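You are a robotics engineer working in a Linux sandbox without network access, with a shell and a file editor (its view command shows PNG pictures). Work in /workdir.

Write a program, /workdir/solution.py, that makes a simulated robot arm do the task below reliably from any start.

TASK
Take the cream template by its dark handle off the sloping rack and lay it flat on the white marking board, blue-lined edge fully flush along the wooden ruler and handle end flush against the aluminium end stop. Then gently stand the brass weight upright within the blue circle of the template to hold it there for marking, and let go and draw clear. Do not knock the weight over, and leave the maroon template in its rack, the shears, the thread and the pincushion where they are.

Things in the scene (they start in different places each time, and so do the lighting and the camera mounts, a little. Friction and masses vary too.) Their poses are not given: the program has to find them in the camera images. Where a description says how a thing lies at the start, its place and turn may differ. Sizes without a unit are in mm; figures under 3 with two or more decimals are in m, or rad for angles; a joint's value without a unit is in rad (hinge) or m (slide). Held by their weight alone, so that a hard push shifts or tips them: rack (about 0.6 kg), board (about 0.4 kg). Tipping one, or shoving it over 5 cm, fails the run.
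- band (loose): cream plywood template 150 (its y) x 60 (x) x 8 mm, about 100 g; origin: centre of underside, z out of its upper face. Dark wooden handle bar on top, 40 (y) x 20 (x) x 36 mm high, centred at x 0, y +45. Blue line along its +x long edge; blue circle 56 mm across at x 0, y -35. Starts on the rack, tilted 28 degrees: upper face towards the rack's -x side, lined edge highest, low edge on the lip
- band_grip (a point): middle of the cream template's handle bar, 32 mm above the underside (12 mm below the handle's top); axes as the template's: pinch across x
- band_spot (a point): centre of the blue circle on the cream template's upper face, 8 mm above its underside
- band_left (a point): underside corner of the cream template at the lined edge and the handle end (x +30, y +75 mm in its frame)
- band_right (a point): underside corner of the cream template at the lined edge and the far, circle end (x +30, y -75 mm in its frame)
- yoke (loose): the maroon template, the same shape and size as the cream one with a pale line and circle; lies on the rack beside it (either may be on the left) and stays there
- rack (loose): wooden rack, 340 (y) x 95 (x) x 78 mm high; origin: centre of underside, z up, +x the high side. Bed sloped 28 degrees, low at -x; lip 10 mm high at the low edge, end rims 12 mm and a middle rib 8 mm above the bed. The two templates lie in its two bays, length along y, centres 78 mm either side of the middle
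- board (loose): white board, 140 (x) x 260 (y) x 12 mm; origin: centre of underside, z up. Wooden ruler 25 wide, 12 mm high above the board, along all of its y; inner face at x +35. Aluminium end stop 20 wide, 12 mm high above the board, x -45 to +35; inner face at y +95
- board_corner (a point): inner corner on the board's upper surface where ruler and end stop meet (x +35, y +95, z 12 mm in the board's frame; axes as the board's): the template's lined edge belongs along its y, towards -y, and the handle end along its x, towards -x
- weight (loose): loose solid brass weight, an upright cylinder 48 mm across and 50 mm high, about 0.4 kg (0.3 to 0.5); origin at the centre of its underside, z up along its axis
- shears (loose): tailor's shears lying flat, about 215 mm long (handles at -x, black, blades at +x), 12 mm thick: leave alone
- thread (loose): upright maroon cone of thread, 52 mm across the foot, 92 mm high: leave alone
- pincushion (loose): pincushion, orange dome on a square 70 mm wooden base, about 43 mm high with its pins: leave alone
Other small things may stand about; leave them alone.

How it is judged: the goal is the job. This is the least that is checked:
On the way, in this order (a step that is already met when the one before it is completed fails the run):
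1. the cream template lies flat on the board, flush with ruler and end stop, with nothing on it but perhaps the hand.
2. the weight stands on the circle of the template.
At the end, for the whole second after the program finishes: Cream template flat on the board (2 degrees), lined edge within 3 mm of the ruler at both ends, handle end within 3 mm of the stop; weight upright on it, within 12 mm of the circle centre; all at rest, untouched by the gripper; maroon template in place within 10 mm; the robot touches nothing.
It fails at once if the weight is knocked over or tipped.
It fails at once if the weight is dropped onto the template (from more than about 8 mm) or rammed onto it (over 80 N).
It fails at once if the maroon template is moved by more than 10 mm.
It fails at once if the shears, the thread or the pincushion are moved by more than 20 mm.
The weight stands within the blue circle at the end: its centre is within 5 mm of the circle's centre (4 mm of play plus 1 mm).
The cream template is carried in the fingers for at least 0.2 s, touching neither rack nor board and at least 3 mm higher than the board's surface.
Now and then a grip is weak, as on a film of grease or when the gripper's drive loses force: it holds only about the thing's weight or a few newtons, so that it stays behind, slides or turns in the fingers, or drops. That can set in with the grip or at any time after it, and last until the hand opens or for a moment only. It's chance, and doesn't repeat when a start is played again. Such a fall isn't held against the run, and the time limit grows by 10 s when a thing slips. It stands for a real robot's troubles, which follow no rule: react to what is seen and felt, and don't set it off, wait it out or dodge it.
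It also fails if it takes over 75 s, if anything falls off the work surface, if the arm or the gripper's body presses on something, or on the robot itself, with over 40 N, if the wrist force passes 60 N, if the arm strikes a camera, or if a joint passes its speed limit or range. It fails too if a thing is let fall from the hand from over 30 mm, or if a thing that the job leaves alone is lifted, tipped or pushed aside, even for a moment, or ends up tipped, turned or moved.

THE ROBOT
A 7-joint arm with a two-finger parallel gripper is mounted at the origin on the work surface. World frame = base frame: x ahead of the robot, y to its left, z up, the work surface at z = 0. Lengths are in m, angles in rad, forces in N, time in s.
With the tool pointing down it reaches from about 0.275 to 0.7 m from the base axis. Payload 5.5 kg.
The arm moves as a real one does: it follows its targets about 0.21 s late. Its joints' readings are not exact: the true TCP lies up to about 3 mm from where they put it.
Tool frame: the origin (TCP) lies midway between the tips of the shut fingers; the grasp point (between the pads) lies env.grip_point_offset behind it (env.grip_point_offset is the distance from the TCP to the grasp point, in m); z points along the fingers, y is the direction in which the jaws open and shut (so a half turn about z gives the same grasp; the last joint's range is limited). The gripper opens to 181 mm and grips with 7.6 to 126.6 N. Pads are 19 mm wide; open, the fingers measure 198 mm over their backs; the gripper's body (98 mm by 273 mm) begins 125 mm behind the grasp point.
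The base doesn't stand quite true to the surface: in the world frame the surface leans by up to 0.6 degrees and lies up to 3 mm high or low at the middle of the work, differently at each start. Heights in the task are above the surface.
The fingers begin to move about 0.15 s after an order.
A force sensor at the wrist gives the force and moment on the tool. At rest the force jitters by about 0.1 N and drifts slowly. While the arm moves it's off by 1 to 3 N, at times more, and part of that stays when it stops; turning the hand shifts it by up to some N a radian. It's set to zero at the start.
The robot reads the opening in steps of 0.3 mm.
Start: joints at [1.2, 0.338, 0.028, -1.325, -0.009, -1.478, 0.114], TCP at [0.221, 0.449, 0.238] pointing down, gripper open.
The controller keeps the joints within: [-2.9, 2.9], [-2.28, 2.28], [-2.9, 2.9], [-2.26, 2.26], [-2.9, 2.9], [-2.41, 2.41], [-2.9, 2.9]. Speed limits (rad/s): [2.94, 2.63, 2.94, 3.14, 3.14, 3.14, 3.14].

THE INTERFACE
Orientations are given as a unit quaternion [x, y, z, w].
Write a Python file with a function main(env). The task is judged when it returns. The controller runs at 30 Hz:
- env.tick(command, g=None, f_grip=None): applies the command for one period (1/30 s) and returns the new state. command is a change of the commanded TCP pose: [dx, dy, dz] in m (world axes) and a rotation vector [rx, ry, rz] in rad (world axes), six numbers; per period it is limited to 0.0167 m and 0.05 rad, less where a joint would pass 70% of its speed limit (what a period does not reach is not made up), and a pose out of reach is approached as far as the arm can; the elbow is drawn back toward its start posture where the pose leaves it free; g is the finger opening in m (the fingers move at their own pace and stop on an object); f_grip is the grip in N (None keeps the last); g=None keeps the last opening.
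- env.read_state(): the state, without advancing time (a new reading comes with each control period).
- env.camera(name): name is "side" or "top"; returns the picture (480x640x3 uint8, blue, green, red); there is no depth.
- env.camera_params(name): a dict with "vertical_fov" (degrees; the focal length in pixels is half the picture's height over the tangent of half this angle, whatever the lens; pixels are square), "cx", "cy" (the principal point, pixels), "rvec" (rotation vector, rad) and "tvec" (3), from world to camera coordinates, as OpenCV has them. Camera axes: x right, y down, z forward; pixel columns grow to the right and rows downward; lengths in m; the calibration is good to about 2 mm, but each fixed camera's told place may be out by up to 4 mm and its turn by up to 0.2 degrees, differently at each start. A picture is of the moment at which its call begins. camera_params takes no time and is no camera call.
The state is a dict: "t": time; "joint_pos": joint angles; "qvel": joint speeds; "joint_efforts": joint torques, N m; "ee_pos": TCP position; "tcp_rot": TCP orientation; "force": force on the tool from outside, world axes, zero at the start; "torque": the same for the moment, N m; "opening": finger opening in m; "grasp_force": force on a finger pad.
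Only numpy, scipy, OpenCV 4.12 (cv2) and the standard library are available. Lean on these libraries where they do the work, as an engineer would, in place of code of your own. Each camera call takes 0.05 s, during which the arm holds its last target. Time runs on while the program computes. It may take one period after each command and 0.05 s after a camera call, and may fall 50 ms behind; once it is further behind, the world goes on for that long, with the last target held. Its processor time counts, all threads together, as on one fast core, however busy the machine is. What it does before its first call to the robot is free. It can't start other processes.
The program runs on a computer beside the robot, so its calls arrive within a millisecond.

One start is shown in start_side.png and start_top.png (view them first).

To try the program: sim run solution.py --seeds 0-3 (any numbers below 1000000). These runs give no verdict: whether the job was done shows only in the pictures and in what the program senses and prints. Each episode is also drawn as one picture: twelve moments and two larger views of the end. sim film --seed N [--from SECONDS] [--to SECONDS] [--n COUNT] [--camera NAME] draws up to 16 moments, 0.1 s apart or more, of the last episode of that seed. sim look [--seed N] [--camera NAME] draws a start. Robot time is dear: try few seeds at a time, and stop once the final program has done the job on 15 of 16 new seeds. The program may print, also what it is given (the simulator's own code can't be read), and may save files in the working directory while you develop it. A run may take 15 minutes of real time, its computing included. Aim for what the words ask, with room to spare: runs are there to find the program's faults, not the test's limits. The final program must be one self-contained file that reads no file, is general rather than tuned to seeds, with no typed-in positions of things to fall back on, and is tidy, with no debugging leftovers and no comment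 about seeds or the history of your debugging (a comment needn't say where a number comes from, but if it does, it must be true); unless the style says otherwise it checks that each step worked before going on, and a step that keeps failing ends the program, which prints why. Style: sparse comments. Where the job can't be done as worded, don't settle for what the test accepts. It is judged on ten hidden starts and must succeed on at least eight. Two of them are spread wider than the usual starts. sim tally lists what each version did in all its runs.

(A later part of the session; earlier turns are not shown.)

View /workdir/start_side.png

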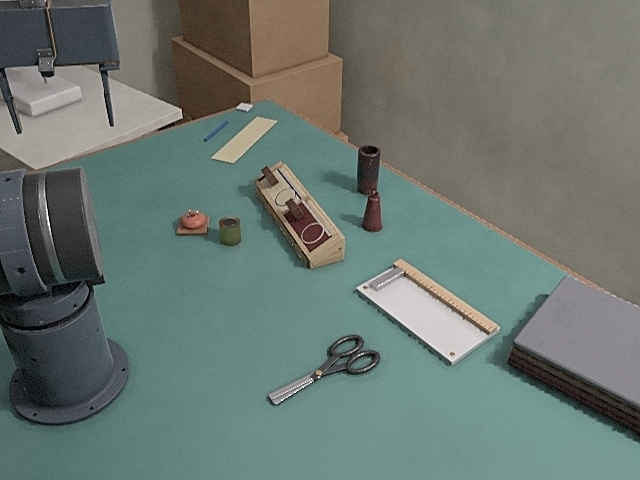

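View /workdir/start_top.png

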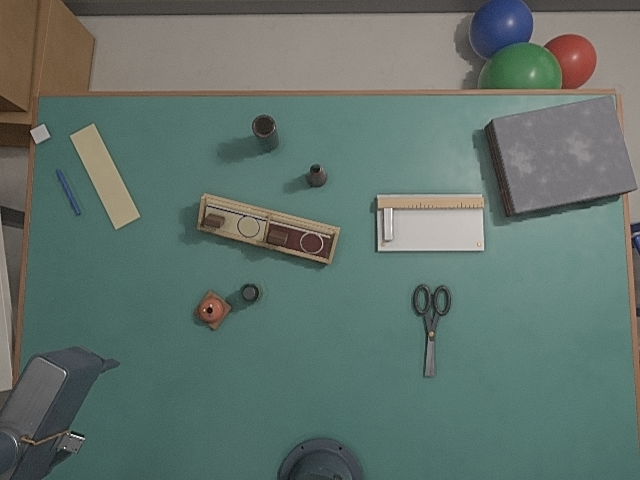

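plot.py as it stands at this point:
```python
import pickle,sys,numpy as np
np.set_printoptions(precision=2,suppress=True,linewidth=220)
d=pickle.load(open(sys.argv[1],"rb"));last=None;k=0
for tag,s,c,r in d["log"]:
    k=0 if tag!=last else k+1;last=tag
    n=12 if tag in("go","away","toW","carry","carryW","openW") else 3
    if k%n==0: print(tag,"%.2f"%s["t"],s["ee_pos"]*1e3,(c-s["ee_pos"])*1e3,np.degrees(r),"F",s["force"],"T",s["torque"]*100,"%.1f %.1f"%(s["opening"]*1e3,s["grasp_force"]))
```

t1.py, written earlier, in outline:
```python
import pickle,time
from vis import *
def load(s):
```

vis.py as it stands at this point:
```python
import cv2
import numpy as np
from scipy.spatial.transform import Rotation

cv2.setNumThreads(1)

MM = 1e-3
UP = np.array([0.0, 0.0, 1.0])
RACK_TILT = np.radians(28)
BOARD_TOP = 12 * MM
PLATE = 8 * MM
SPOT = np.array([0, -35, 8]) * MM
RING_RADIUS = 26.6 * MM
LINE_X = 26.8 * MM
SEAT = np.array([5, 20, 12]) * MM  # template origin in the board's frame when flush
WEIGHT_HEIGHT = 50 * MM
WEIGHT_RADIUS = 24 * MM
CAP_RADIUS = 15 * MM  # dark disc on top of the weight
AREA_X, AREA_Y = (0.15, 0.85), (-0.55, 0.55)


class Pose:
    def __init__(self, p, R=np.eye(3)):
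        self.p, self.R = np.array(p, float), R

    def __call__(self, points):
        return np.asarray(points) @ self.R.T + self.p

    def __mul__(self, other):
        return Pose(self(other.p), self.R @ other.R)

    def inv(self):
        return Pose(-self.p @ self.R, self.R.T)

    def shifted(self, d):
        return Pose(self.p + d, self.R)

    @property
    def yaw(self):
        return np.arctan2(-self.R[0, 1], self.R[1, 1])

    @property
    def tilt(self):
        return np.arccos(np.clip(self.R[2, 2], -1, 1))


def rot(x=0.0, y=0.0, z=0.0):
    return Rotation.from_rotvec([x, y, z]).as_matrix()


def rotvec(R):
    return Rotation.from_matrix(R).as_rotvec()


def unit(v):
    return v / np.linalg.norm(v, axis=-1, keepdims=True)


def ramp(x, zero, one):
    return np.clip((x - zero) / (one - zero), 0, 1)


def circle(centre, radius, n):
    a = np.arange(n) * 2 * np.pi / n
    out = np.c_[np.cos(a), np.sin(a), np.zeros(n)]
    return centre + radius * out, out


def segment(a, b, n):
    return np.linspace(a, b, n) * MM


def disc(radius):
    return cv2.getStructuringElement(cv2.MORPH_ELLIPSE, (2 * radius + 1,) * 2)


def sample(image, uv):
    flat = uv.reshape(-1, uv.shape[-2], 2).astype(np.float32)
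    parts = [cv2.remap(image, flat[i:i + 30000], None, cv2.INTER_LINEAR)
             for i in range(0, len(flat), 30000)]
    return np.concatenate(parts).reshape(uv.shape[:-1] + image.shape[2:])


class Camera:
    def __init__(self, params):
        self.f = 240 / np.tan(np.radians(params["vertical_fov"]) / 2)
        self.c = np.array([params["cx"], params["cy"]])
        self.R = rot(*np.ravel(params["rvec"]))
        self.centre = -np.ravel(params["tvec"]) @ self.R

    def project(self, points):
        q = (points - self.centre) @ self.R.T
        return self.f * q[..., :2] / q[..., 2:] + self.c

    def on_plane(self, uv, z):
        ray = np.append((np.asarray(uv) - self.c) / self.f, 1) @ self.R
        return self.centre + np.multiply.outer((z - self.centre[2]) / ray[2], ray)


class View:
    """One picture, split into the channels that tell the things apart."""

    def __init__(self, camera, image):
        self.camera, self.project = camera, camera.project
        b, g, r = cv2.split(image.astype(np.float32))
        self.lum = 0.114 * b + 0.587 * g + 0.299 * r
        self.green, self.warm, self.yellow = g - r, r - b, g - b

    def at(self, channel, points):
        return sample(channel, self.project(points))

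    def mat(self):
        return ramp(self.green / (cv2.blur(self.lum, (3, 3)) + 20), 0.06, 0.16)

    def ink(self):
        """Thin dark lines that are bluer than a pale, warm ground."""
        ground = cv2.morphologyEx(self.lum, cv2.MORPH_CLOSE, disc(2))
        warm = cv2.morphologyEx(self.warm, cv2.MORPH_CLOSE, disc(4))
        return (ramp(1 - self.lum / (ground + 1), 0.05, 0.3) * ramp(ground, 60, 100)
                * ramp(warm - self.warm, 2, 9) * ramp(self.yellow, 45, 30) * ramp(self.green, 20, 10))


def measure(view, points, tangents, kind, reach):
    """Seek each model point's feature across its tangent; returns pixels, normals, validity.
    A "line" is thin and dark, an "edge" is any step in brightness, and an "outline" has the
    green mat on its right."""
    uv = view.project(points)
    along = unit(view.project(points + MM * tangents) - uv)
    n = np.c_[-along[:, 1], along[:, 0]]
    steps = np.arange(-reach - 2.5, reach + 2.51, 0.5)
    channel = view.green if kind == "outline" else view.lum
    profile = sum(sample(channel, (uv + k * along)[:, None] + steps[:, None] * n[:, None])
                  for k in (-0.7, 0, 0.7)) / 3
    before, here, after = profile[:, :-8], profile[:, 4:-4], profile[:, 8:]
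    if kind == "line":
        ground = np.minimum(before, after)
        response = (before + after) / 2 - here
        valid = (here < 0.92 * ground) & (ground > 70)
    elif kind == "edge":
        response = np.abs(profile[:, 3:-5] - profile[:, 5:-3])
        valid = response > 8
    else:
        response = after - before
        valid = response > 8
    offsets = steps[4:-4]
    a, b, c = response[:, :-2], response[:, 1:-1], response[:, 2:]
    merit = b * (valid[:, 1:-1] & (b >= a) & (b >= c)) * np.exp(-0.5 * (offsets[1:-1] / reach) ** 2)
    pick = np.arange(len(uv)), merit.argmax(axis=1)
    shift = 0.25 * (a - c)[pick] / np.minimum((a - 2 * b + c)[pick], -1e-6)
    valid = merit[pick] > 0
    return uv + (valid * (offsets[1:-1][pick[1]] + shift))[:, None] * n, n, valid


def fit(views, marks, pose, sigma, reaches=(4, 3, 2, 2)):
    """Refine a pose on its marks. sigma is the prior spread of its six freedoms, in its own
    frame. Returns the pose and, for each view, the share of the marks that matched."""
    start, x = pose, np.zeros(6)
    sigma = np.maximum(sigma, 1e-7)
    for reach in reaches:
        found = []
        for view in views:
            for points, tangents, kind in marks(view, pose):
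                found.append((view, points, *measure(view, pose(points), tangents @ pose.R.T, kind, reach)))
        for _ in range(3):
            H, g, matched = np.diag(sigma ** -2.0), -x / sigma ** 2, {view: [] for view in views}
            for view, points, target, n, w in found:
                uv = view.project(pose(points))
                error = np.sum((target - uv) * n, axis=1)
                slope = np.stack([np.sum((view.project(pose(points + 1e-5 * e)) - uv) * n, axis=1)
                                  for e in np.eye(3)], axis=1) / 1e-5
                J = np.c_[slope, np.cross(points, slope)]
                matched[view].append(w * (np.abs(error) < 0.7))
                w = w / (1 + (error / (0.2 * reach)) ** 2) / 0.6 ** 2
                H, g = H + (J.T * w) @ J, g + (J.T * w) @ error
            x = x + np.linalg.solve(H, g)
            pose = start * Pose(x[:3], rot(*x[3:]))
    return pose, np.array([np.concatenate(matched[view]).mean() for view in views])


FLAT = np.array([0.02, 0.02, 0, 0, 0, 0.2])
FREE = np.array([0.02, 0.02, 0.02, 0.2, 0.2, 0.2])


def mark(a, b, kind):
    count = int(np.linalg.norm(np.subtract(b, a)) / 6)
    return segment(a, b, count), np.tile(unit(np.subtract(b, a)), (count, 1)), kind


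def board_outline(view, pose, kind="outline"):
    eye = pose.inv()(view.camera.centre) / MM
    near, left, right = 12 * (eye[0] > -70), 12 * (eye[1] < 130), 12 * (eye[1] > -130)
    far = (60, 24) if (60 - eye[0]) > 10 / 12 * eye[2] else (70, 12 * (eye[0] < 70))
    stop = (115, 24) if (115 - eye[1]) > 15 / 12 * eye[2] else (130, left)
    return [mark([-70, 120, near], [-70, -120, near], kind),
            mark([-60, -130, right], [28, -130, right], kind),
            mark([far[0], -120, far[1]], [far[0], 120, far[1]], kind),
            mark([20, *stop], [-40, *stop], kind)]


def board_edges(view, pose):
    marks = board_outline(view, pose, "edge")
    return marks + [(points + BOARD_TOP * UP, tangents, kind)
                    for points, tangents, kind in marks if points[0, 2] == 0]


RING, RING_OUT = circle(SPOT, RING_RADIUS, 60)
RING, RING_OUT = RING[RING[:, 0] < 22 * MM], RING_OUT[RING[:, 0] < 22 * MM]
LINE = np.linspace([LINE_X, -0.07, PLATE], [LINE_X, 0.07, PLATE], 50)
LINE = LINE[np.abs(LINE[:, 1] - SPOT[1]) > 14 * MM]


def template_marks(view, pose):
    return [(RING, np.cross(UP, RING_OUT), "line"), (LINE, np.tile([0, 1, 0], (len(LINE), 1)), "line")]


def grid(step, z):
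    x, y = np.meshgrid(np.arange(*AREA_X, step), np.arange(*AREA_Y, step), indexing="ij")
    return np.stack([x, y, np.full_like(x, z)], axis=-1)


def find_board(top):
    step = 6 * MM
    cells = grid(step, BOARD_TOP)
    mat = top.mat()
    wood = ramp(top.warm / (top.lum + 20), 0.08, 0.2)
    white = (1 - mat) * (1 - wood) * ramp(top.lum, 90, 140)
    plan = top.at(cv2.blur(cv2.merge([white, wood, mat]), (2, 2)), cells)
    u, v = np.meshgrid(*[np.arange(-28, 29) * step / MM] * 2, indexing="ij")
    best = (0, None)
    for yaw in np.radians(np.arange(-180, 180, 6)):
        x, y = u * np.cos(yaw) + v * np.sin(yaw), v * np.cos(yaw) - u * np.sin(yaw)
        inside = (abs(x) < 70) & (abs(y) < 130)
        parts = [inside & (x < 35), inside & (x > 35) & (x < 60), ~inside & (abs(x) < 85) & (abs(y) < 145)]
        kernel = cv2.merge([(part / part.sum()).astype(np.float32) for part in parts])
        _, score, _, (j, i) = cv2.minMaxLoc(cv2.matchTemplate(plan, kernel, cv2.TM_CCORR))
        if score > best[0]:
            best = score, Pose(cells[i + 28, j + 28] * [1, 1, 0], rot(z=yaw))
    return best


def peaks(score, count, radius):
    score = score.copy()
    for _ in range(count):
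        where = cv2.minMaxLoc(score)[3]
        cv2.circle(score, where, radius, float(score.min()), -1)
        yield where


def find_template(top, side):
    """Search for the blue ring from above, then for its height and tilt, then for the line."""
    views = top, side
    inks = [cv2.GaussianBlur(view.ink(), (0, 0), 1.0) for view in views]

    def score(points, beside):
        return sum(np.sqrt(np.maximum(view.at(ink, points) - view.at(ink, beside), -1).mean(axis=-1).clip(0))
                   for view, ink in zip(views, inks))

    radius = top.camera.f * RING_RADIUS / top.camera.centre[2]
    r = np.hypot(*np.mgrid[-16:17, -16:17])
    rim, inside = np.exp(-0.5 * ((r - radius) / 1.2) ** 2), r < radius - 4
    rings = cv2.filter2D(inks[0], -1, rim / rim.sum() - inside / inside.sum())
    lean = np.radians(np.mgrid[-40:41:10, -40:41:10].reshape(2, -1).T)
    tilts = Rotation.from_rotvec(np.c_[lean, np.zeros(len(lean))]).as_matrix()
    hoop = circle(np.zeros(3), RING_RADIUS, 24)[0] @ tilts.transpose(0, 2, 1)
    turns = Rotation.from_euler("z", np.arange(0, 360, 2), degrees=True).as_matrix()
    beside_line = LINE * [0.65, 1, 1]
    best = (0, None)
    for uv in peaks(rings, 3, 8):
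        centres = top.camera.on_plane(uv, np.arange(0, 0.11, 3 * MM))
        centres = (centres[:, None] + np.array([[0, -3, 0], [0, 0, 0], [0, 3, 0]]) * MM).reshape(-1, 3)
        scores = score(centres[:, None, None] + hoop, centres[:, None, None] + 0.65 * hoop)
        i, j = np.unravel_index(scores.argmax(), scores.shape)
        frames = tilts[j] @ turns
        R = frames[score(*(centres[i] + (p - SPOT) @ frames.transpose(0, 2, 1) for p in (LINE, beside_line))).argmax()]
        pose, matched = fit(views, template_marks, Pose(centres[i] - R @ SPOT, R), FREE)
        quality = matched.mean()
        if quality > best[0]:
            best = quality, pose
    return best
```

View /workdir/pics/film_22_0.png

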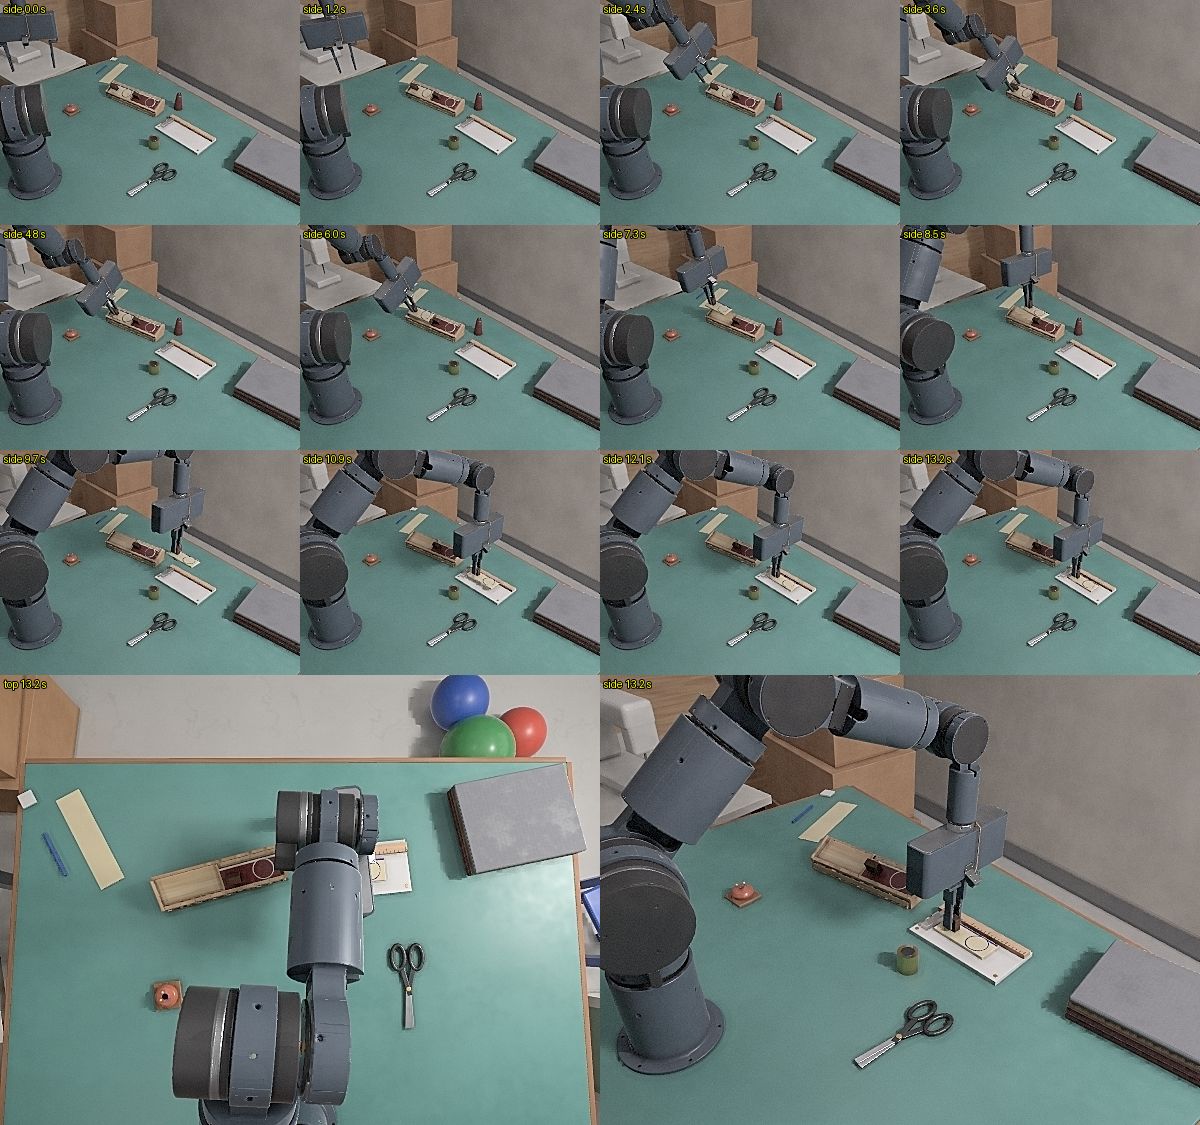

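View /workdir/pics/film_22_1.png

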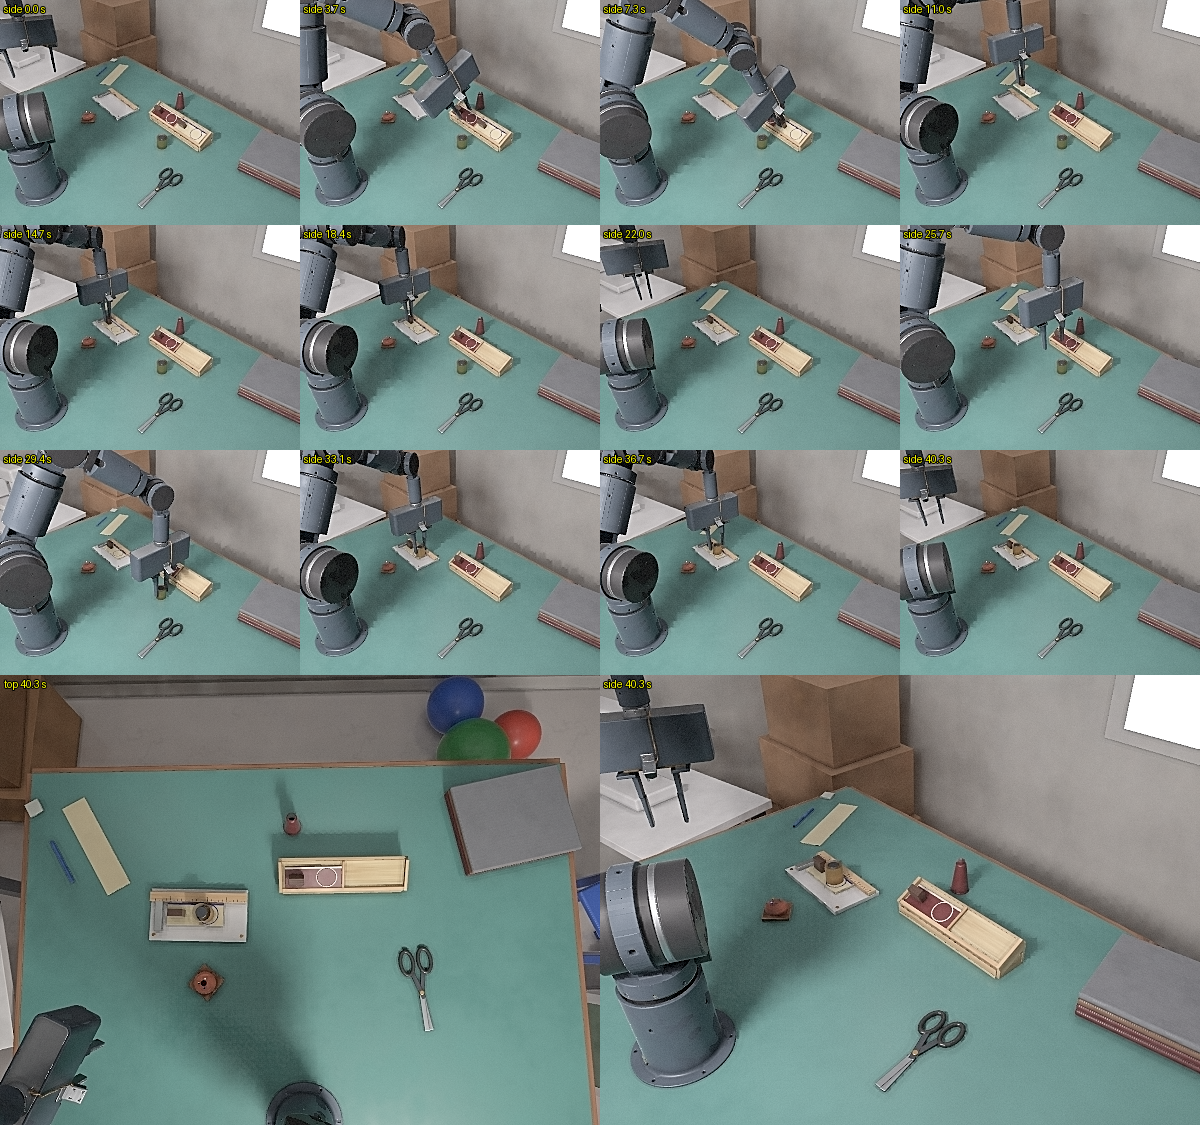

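```bash
cd /workdir; python3 plot.py data/probe_274.pkl | cut -c1-150 | grep -E "touchW|openW" | tail -22; cat > t4.py <<'E'
from t1 import *
d=pickle.load(open("data/probe_274.pkl","rb"))
C=[Camera(p) for p in d["cams"]]
for c,x in zip(C,d["cen"]):c.centre=x
out=[]
for tag,k,c in [("lift",1,None),("up",1,None),("touch",1,None),("touch",0,None),("placed",0,1),("placed",1,1),("wlift",1,None),("whover",1,None),("wtouch",1,None),("wtouch",0,None),("end",0,1),("end",1,1)]:
    I,p,R=d["pics"][tag];p=p if c is None else d["B"][0]+[0,0,.02]
    out.append(crop(C[k],I[k],p,p[None],46,5))
cv2.imwrite("pics/z.png",np.vstack([np.hstack(out[i:i+4]) for i in(0,4,8)]))
E
python3 t4.py
```

View /workdir/pics/z.png

```text
touchW 34.28 [543.33 249.77  50.41] [-0.19 -0.17 -2.01] [-0.05  0.    0.  ] F [ 0.34  0.34 -4.07] T [-1.47  0.21 -0.47] 47.3 40.0
touchW 34.38 [543.14 249.77  50.05] [-0.01 -0.18 -2.85] [-0.03 -0.03 -0.01] F [ 0.3   0.07 -4.08] T [-1.19  0.2  -0.45] 47.3 40.0
touchW 34.48 [542.82 249.73  49.37] [ 0.31 -0.14 -3.37] [-0.   -0.08 -0.02] F [ 0.51  0.41 -3.96] T [-0.8  -0.34  0.08] 47.3 40.0
touchW 34.58 [543.51 250.31  48.56] [-0.38 -0.71 -3.76] [-0.05 -0.02 -0.03] F [ 0.28  0.18 -3.59] T [-0.47  0.02 -0.37] 47.3 40.0
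touchW 34.68 [544.73 251.23  47.78] [-1.59 -1.64 -4.18] [-0.14  0.11 -0.04] F [ 0.57  0.12 -3.8 ] T [-1.55  0.33 -0.01] 47.3 40.0
touchW 34.78 [545.65 251.95  46.98] [-2.51 -2.35 -4.58] [-0.21  0.21 -0.05] F [ 0.62  0.41 -3.53] T [ 2.75 -6.86 -1.08] 47.3 40.0
touchW 34.88 [544.76 251.66  45.16] [-1.62 -2.07 -3.96] [-0.17  0.13 -0.07] F [ 0.76 -0.37 -4.82] T [-2.63  1.61 -1.02] 47.3 40.0
touchW 34.98 [543.78 251.33  43.31] [-0.64 -1.73 -3.31] [-0.13  0.05 -0.08] F [ 0.3   0.14 -3.69] T [-2.54  2.68 -1.  ] 47.3 40.0
touchW 35.08 [543.81 251.31  42.92] [-0.68 -1.72  0.06] [-0.13  0.06 -0.09] F [-2.91 -2.81 31.37] T [-80.97 156.23   1.05] 47.3 40.0
touchW 35.18 [543.81 251.31  42.92] [-0.68 -1.71  0.06] [-0.13  0.05 -0.09] F [-2.98 -2.86 31.42] T [-82.28 155.25   1.37] 47.3 40.0
touchW 35.28 [543.81 251.31  42.92] [-0.67 -1.72  0.06] [-0.13  0.05 -0.09] F [-2.93 -2.81 31.44] T [-82.16 155.23   0.75] 47.3 40.0
touchW 35.38 [543.81 251.3   42.91] [-0.68 -1.71  0.07] [-0.13  0.05 -0.09] F [-2.99 -2.8  31.43] T [-82.42 154.97   0.61] 47.3 40.0
touchW 35.48 [543.81 251.31  42.92] [-0.68 -1.72  0.06] [-0.13  0.06 -0.09] F [-2.93 -2.76 31.44] T [-81.99 155.41   1.07] 47.3 40.0
touchW 35.58 [543.82 251.31  42.92] [-0.68 -1.72  0.06] [-0.13  0.06 -0.09] F [-2.96 -2.8  31.47] T [-82.69 155.35   1.22] 47.3 40.0
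openW 35.78 [543.81 251.3   42.91] [-0.68 -1.71  0.07] [-0.13  0.05 -0.09] F [-2.96 -2.97 31.54] T [-82.64 154.81   1.55] 47.3 40.0
openW 36.18 [543.67 251.47  42.79] [-0.53 -1.87  0.19] [-0.12  0.05 -0.11] F [0.14 0.76 0.44] T [1.44 0.32 0.06] 69.7 0.0
openW 36.58 [538.81 246.61  44.22] [ 4.32  2.98 39.09] [ 0.37 -0.56  0.  ] F [-1.25  0.12 -2.27] T [-1.87  6.06 -0.48] 70.0 0.0
openW 36.98 [539.86 249.94 133.22] [ 2.98 -0.16 29.83] [ 0.08 -0.38 -0.12] F [-1.    1.59  2.12] T [4.67 1.7  0.34] 70.0 0.0
openW 37.38 [531.22 259.44 166.72] [-30.73  16.44   6.19] [-0.12  0.18 -1.88] F [2.66 2.73 1.28] T [ -3.19 -14.38  -0.95] 70.0 0.0
openW 37.78 [460.12 301.54 184.14] [-48.61  29.19   9.49] [ 0.17  0.   -3.7 ] F [ 0.66  1.23 -1.04] T [-1.52 -3.67 -0.9 ] 70.0 0.0
openW 38.18 [365.03 364.1  207.48] [-53.02  27.96   9.32] [-0.14  0.35 -3.93] F [ 1.49  1.21 -1.47] T [ 1.89  2.56 -0.33] 70.0 0.0
openW 38.58 [273.7  415.14 226.27] [-35.62  22.5    7.76] [ 0.07  0.09 -2.45] F [ 1.01  1.1  -0.83] T [5.08 4.46 0.43] 70.0 0.0
```

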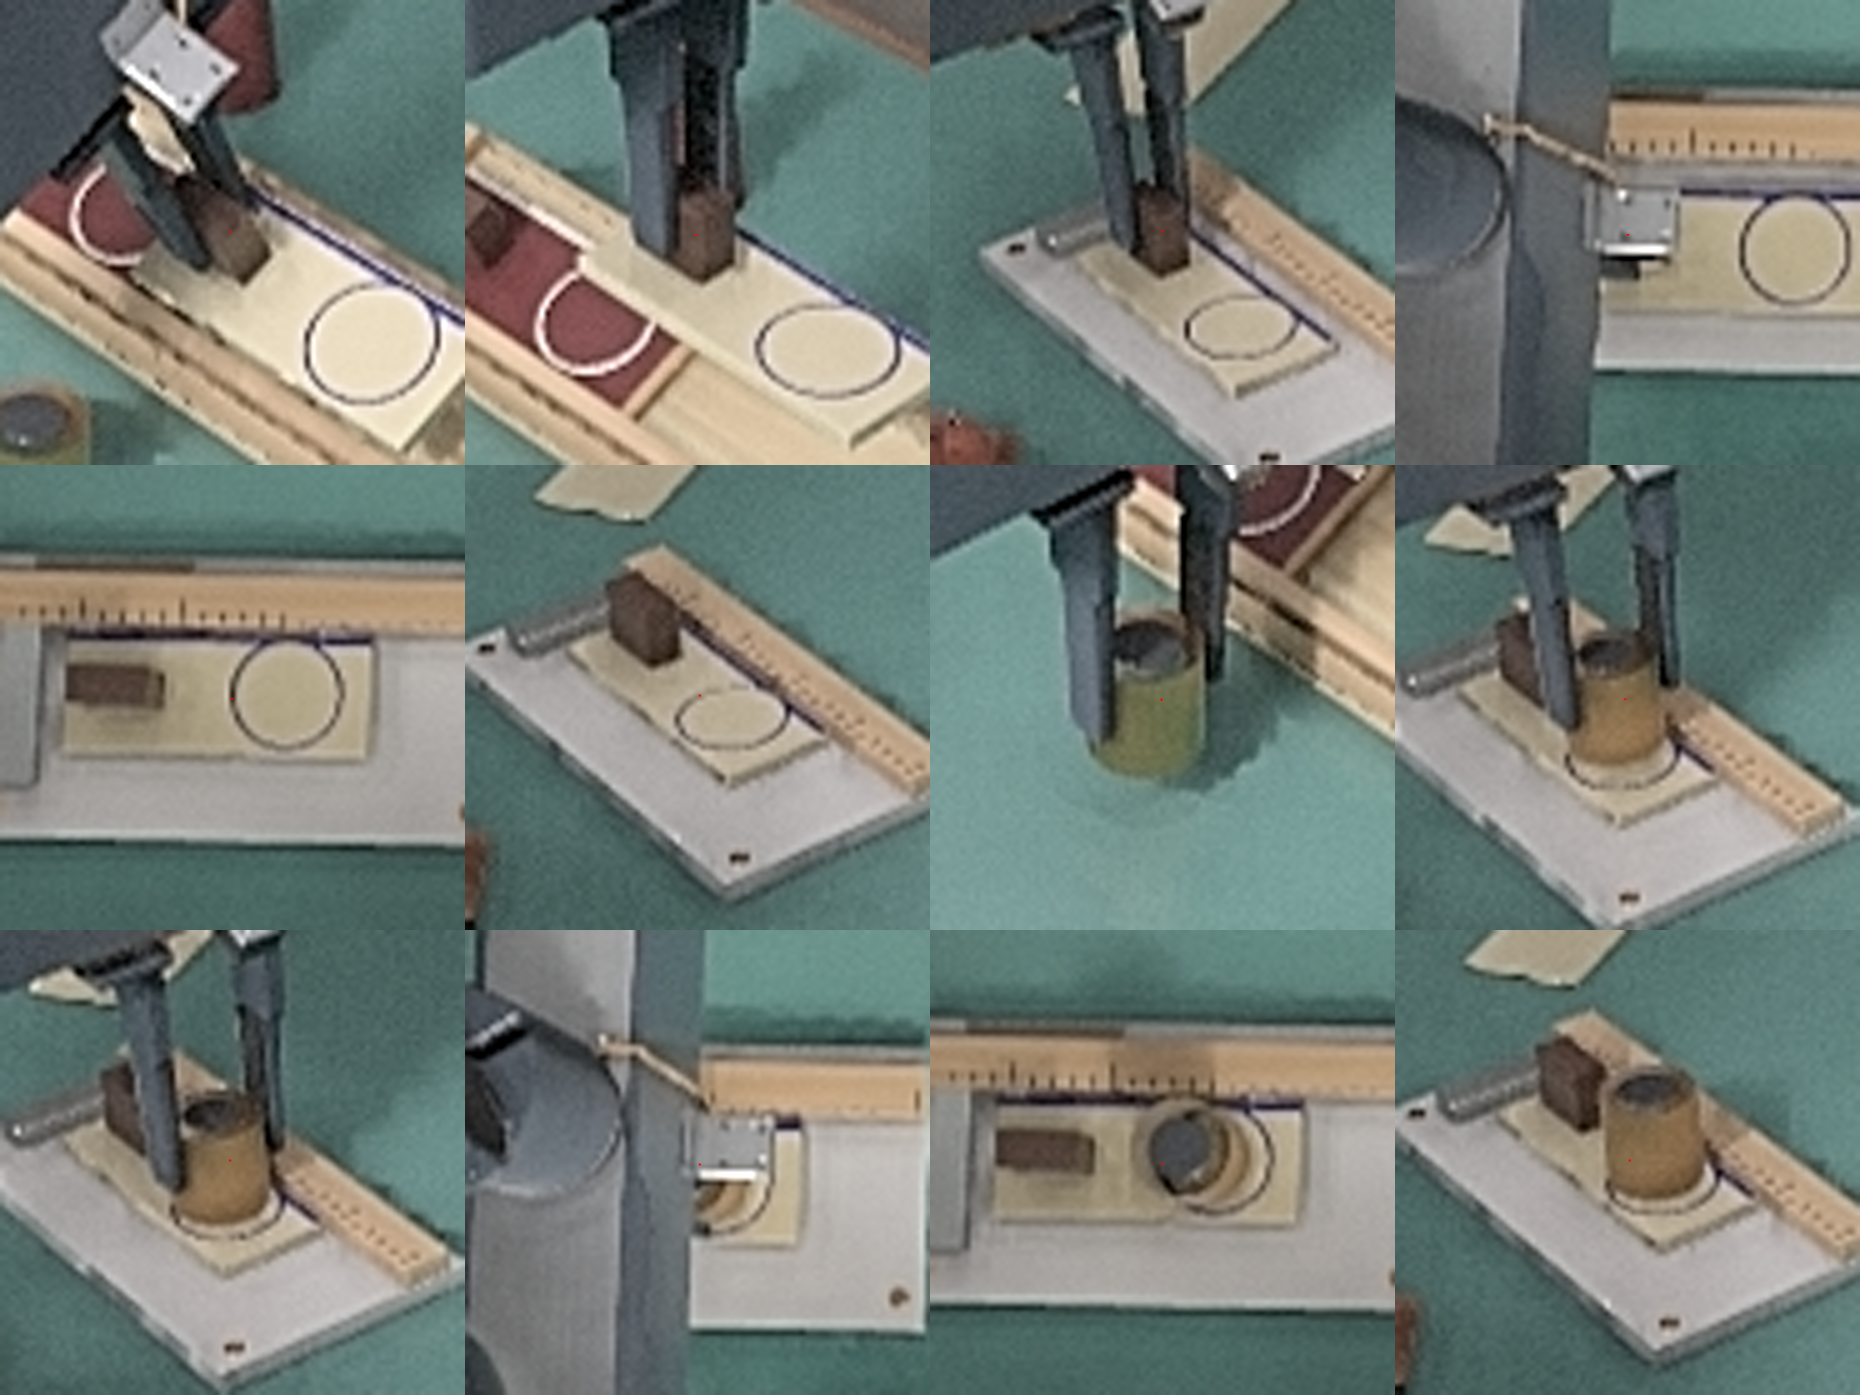

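```bash
cd /workdir; sed -n '1,/^def main/p' body.py | head -n -1 > body2.py; cat >> body2.py <<'E'
def main(env):
    np.set_printoptions(precision=1,suppress=True,linewidth=220)
    A=Arm(env);D=np.array([[0,1,0],[1,0,0],[0,0,-1.]])
    for p in([.55,.25,.2],[.62,-.25,.2]):
      A.move(Pose(p,D),.3);A.wait(.5);print("q",A.st["joint_pos"],(A.cmd.p-A.tcp().p)*1e3)
      for kp,ki in((0,0),(1,0),(1,2),(2,2)):
        g=np.array(p)+[.002,-.002,.007];A.move(Pose(g,D),.05);A.wait(.25)
        e=[];I=np.zeros(3);z=[]
        for k in range(48):
            g=g-[0,0,.005/30];err=(g-A.tcp().p)*[1,1,0];I+=ki*err/30
            A.step(Pose(g+kp*err+I,D));e.append(np.linalg.norm(err)*1e3);z.append((A.tcp().p[2]-p[2])*1e3)
        print(kp,ki,np.array(e[::3]),np.array(z[::3]))
        A.move(Pose(p,D),.05)
E
cat vis.py body2.py > probe2.py; sim run probe2.py --seeds 0
```

```text
seed 0: ran (28.3 s)
  peaks (forces smoothed over 0.04 s; joint_speed as a share of its limit): {'wrist_N': 2.17, 'joint_speed': 0.29}
  printed:
    q [ 0.5  0.6  0.1 -1.  -0.1 -1.5 -1. ] [ 0.3 -0.8 -1. ]
    0 0 [0.3 0.2 0.3 0.4 0.5 0.6 1.4 0.8 0.3 0.2 0.3 0.3 0.3 0.3 0.3 0.3] [6.7 6.7 6.6 6.6 6.6 6.5 5.9 4.4 3.4 3.  3.  2.8 2.3 1.8 1.2 0.8]
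    1 0 [1.3 0.7 0.2 0.4 0.3 0.2 0.8 1.7 0.5 0.5 0.3 0.2 0.8 1.2 0.4 0.5] [6.7 6.9 7.  7.  6.9 6.9 6.9 6.3 5.  4.5 4.5 4.5 4.6 3.7 2.3 1.9]
    1 2 [1.8 1.8 1.  0.5 0.8 0.9 1.5 1.4 0.6 0.8 0.4 0.4 1.  1.5 0.2 1.5] [5.4 6.2 6.7 6.8 7.2 7.5 7.5 6.1 4.9 4.6 4.6 4.6 4.6 4.  2.4 1.7]
    2 2 [2.4 1.5 0.9 1.6 1.4 0.4 2.  1.6 1.9 1.6 1.4 1.7 1.8 2.3 2.1 2.4] [ 5.6  6.3  6.7  7.   7.4  7.7  7.3  5.5  4.8  4.8  4.5  3.7  3.   2.8 -0.  -0.9]
    q [-0.4  0.8  0.2 -0.7 -0.1 -1.7 -1.8] [-0.2 -0.8 -1. ]
    0 0 [0.5 0.3 0.3 0.4 0.4 0.5 0.3 0.3 0.3 0.3 0.3 0.3 0.3 0.3 0.3 0.3] [6.8 6.8 6.8 6.8 6.7 6.1 4.4 3.1 3.  3.3 3.3 2.8 2.2 1.7 1.2 0.8]
    1 0 [0.7 0.4 0.1 0.1 0.  0.  1.  0.9 0.4 0.8 0.8 0.8 0.  1.1 1.5 0.3] [ 7.7  7.2  7.1  7.1  7.1  7.1  6.8  4.7  2.4  2.   2.   2.   2.   2.   0.5 -0.4]
    1 2 [1.1 1.  0.8 0.3 0.3 0.5 0.8 1.4 0.2 1.2 1.1 1.1 1.1 0.3 0.5 2.2] [7.8 7.2 7.1 7.  7.  7.  7.  5.4 2.2 1.  1.  1.  1.2 2.1 2.2 2.2]
    2 2 [0.8 0.6 0.6 0.7 0.6 1.  0.8 0.9 1.1 1.  1.2 1.6 1.5 2.2 2.1 1.2] [6.9 7.1 7.2 7.2 7.2 6.2 3.7 2.5 2.5 3.  4.4 4.3 1.5 0.7 1.5 3.2]
seed 0 drawn, picture: /workdir/pics/film_23_0.png
1 run
```

```bash
cd /workdir; cat > t5.py <<'E'
from t1 import *
np.set_printoptions(precision=2,suppress=True,linewidth=200)
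def region(v,c,chs,r0=13,r1=19.5,z=50):
    g=np.stack(np.meshgrid(np.arange(-8,8.1,.5),np.arange(-8,8.1,.5),[0]),-1).reshape(-1,1,3)*MM+c
    a=circle(UP*z*MM,r0*MM,24)[0];b=circle(UP*z*MM,r1*MM,24)[0]
    d=np.stack([v.at(ch,g+b)-v.at(ch,g+a) for ch in chs],-1)
    return g[np.linalg.norm(np.clip(d,-30,30).mean(1),axis=-1).argmax(),0]
def body(v,c):
    g=np.stack(np.meshgrid(np.arange(-8,8.1,.5),np.arange(-8,8.1,.5),[0]),-1).reshape(-1,1,3)*MM+c
    e=unit((v.camera.centre-c)*[1,1,0]);t=np.cross(UP,e)
    def P(r):
        an=np.linspace(-1.5,1.5,14)
        return np.vstack([r*(np.cos(an)[:,None]*e+np.sin(an)[:,None]*t)]+[s*r*t+np.linspace(0,.04,8)[:,None]*UP for s in(-1,1)])
    d=v.at(v.yellow,g+P(.021))-v.at(v.yellow,g+P(.027))
    return g[d.mean(1).argmax(),0]
res=[]
for s in range(20):
    V,I=load(s)
    sc,b=find_board(V[0])
    bt0,m=fit(V[:1],board_outline,b,FLAT,(5,3,2));bs0,m2=fit(V[1:],board_outline,bt0,FLAT,(7,5,3,2))
    bt,m=fit(V[:1],board_edges,bt0,FLAT,(1.5,1,1));bs,m2=fit(V[1:],board_edges,bs0,FLAT,(1.5,1,1))
    V[1].camera.centre+=bt.p-bs.p
    v=V[1];g=grid(.003,.025)
    ol=ramp(v.yellow/(v.lum+20),.1,.25)*ramp(v.green,-8,0)*ramp(v.lum,135,110)
    sc=v.at(cv2.blur(ol,(17,17)),g)*V[0].at(cv2.blur(ramp(V[0].green,22,8)*ramp(V[0].lum,110,80),(9,9)),g+[0,0,.025])
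    c=g[np.unravel_index(sc.argmax(),sc.shape)]*[1,1,0]
    t=V[0];c=region(t,c,[t.green,t.yellow])
    ref=body(v,c)
    def cap(view,pose):
        p,o=circle(UP*.05,.016,32);return[(p,np.cross(UP,o),"edge")]
    def rim(view,pose):
        p,o=circle(UP*.05,.024,32);return[(p,np.cross(UP,o),"edge")]
    r=[c,region(t,c,[t.green,t.yellow,t.lum*.5]),fit([t],cap,Pose(c),FLAT*[1,1,0,0,0,0],(2,1.5,1))[0].p,fit([t],rim,Pose(c),FLAT*[1,1,0,0,0,0],(2,1.5,1))[0].p,
       region(v,c,[v.green,v.yellow]),region(v,c,[v.yellow]),region(v,c,[v.lum]),region(v,c,[v.green,v.yellow,v.lum*.5]),region(v,c,[v.green,v.yellow,v.lum]),fit([v],cap,Pose(c),FLAT*[1,1,0,0,0,0],(2,1.5,1))[0].p]
    e=unit((c-v.camera.centre)*[1,1,0]);res.append([[(x-ref)@e*1e3,(x-ref)@np.cross(UP,e)*1e3] for x in r])
res=np.array(res);print(np.c_[res.mean(0),res.std(0),np.abs(res-res.mean(0)).max(0)])
res=res-res[:,:1];print(np.c_[res.mean(0),res.std(0),np.abs(res-res.mean(0)).max(0)])
E
python3 t5.py
```

```text
[[-5.96 -1.81  2.08  1.8   4.13  3.6 ]
 [-5.97 -1.84  3.98  3.76  9.84  9.5 ]
 [-4.95 -1.82  2.14  2.23  4.12  4.72]
 [-4.38 -0.29  2.19  1.74  4.81  4.05]
 [-4.75 -1.83  3.86  6.37  8.77 11.98]
 [-7.33 -0.02  2.49  0.4   7.08  0.92]
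 [-1.79  0.26  2.28  1.08  6.69  3.21]
 [-2.95  0.34  2.57  1.43  5.16  5.93]
 [-2.14  0.27  2.35  1.09  6.34  3.2 ]
 [-4.6  -1.08  2.34  1.39  6.84  3.04]]
[[ 0.    0.    0.    0.    0.    0.  ]
 [-0.01 -0.03  3.42  3.46  6.14  7.18]
 [ 1.   -0.    1.57  1.12  2.98  2.06]
 [ 1.57  1.52  1.66  1.56  3.31  3.71]
 [ 1.21 -0.02  3.77  5.79  9.62 10.76]
 [-1.37  1.79  3.26  1.7   7.55  3.59]
 [ 4.17  2.07  3.01  1.54  6.88  3.09]
 [ 3.01  2.15  2.77  2.05  5.34  4.27]
 [ 3.81  2.08  2.99  1.54  6.52  3.1 ]
 [ 1.35  0.73  2.25  1.04  4.54  2.15]]
```

```bash
cd /workdir; python3 - <<'E'
s=open("vis.py").read()
s=s.replace('''    channel = view.green if kind == "outline" else view.lum
''','''    channel = {"outline": view.green, "line": view.lum, "edge": view.colour}[kind]
''')
s=s.replace("response = np.abs(profile[:, 3:-5] - profile[:, 5:-3])","response = np.linalg.norm(profile[:, 3:-5] - profile[:, 5:-3], axis=2)")
s=s.replace("g - r, r - b, g - b\n","g - r, r - b, g - b\n        self.colour = cv2.merge([self.lum, 2 * self.green, 2 * self.yellow])\n")
s=s.replace("CAP_RADIUS = 15","CAP_RADIUS = 16")
s=s.replace("def grid(",'''def weight_marks(view, pose):
    eye = pose.inv()(view.camera.centre)
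    toward = unit(eye * [1, 1, 0])
    rim, out = circle(WEIGHT_HEIGHT * UP, WEIGHT_RADIUS, 40)
    around, facing = np.cross(UP, out), out @ toward
    marks = [(WEIGHT_HEIGHT * UP + CAP_RADIUS * out, around, "edge"), (rim, around, "edge")]
    if np.hypot(*eye[:2]) > 0.5 * eye[2]:
        marks.append(((rim * [1, 1, 0])[facing > 0.1], around[facing > 0.1], "edge"))
        for flank in np.outer([-1, 1], np.cross(UP, toward)) * WEIGHT_RADIUS / MM:
            marks.append(mark(flank, flank + 50 * UP, "edge"))
    return marks


def grid(''')
open("vis.py","w").write(s)
E
cat > t5.py <<'E'
from t1 import *
import vis
np.set_printoptions(precision=2,suppress=True,linewidth=200)
res=[];rows=[];XY=FLAT*[1,1,0,0,0,0]
for s in range(20):
    V,I=load(s)
    sc,b=find_board(V[0])
    bt0,m=fit(V[:1],board_outline,b,FLAT,(5,3,2));bs0,m2=fit(V[1:],board_outline,bt0,FLAT,(7,5,3,2))
    bt,m=fit(V[:1],board_edges,bt0,FLAT,(1.5,1,1));bs,m2=fit(V[1:],board_edges,bs0,FLAT,(1.5,1,1))
    V[1].camera.centre+=bt.p-bs.p
    v=V[1];g=grid(.003,.025)
    ol=ramp(v.yellow/(v.lum+20),.1,.25)*ramp(v.green,-8,0)*ramp(v.lum,135,110)
    sc=v.at(cv2.blur(ol,(17,17)),g)*V[0].at(cv2.blur(ramp(V[0].green,22,8)*ramp(V[0].lum,110,80),(9,9)),g+[0,0,.025])
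    c=g[np.unravel_index(sc.argmax(),sc.shape)]*[1,1,0]
    P=[]
    for w in V:
        gg=np.stack(np.meshgrid(np.arange(-10,10.1,1),np.arange(-10,10.1,1),[0]),-1).reshape(-1,1,3)*MM+c
        sc=0
        for p,t,k in weight_marks(w,Pose(c)):
            uv=w.project(p+c);al=unit(w.project(p+c+MM*t)-uv);n=np.c_[-al[:,1],al[:,0]]*.6;u=w.project(gg+p)
            sc=sc+np.sqrt(np.linalg.norm(sample(w.colour,u+n)-sample(w.colour,u-n),axis=-1)).sum(1)
        P.append(fit([w],weight_marks,Pose(gg[sc.argmax(),0]),XY,(1.5,1,1)))
    print(s,(P[1][0].p-P[0][0].p)*1e3,P[0][1],P[1][1]);res.append((P[1][0].p-P[0][0].p)*1e3)
    rows.append(np.vstack([crop(w,im,c+.025*UP,p[0](np.vstack([m[0] for m in weight_marks(w,p[0])]))[::2],18,5) for w,im,p in zip(V,I,P)]))
print(np.mean(res,0),np.std(res,0))
cv2.imwrite("pics/z.png",np.vstack([np.hstack(rows[:10]),np.hstack(rows[10:])]))
E
python3 t5.py
```

View /workdir/pics/z.png

```text
0 [ 2.   0.6 -0. ] [0.72] [0.96]
1 [-0.18  3.54 -0.  ] [0.7] [0.97]
2 [ 2.1   1.24 -0.  ] [0.81] [0.94]
3 [ 0.36  2.2  -0.  ] [0.74] [0.85]
4 [ 2.05 -0.58 -0.  ] [0.7] [0.92]
5 [-0.37  0.15 -0.  ] [0.74] [0.85]
6 [-1.01 -0.26 -0.  ] [0.6] [0.78]
7 [ 0.05 -2.59 -0.  ] [0.76] [0.93]
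8 [ 2.05 -1.71 -0.  ] [0.69] [0.93]
9 [ 2.84 -0.99 -0.  ] [0.82] [0.79]
10 [-0.39 -1.3   0.  ] [0.68] [0.89]
11 [ 0.33 -1.97 -0.  ] [0.69] [0.9]
12 [ 1.78  0.68 -0.  ] [0.7] [0.95]
13 [ 0.1  -1.56 -0.  ] [0.71] [0.93]
14 [ 0.52 -0.21 -0.  ] [0.65] [0.84]
15 [ 2.41  1.27 -0.  ] [0.68] [0.89]
16 [-0.89 -1.11 -0.  ] [0.81] [0.82]
17 [ 0.55  1.66 -0.  ] [0.7] [0.93]
18 [-0.34  1.69 -0.  ] [0.65] [0.97]
19 [-0.84 -2.61 -0.  ] [0.61] [0.92]
[ 0.66 -0.09 -0.  ] [1.2  1.64 0.  ]
```

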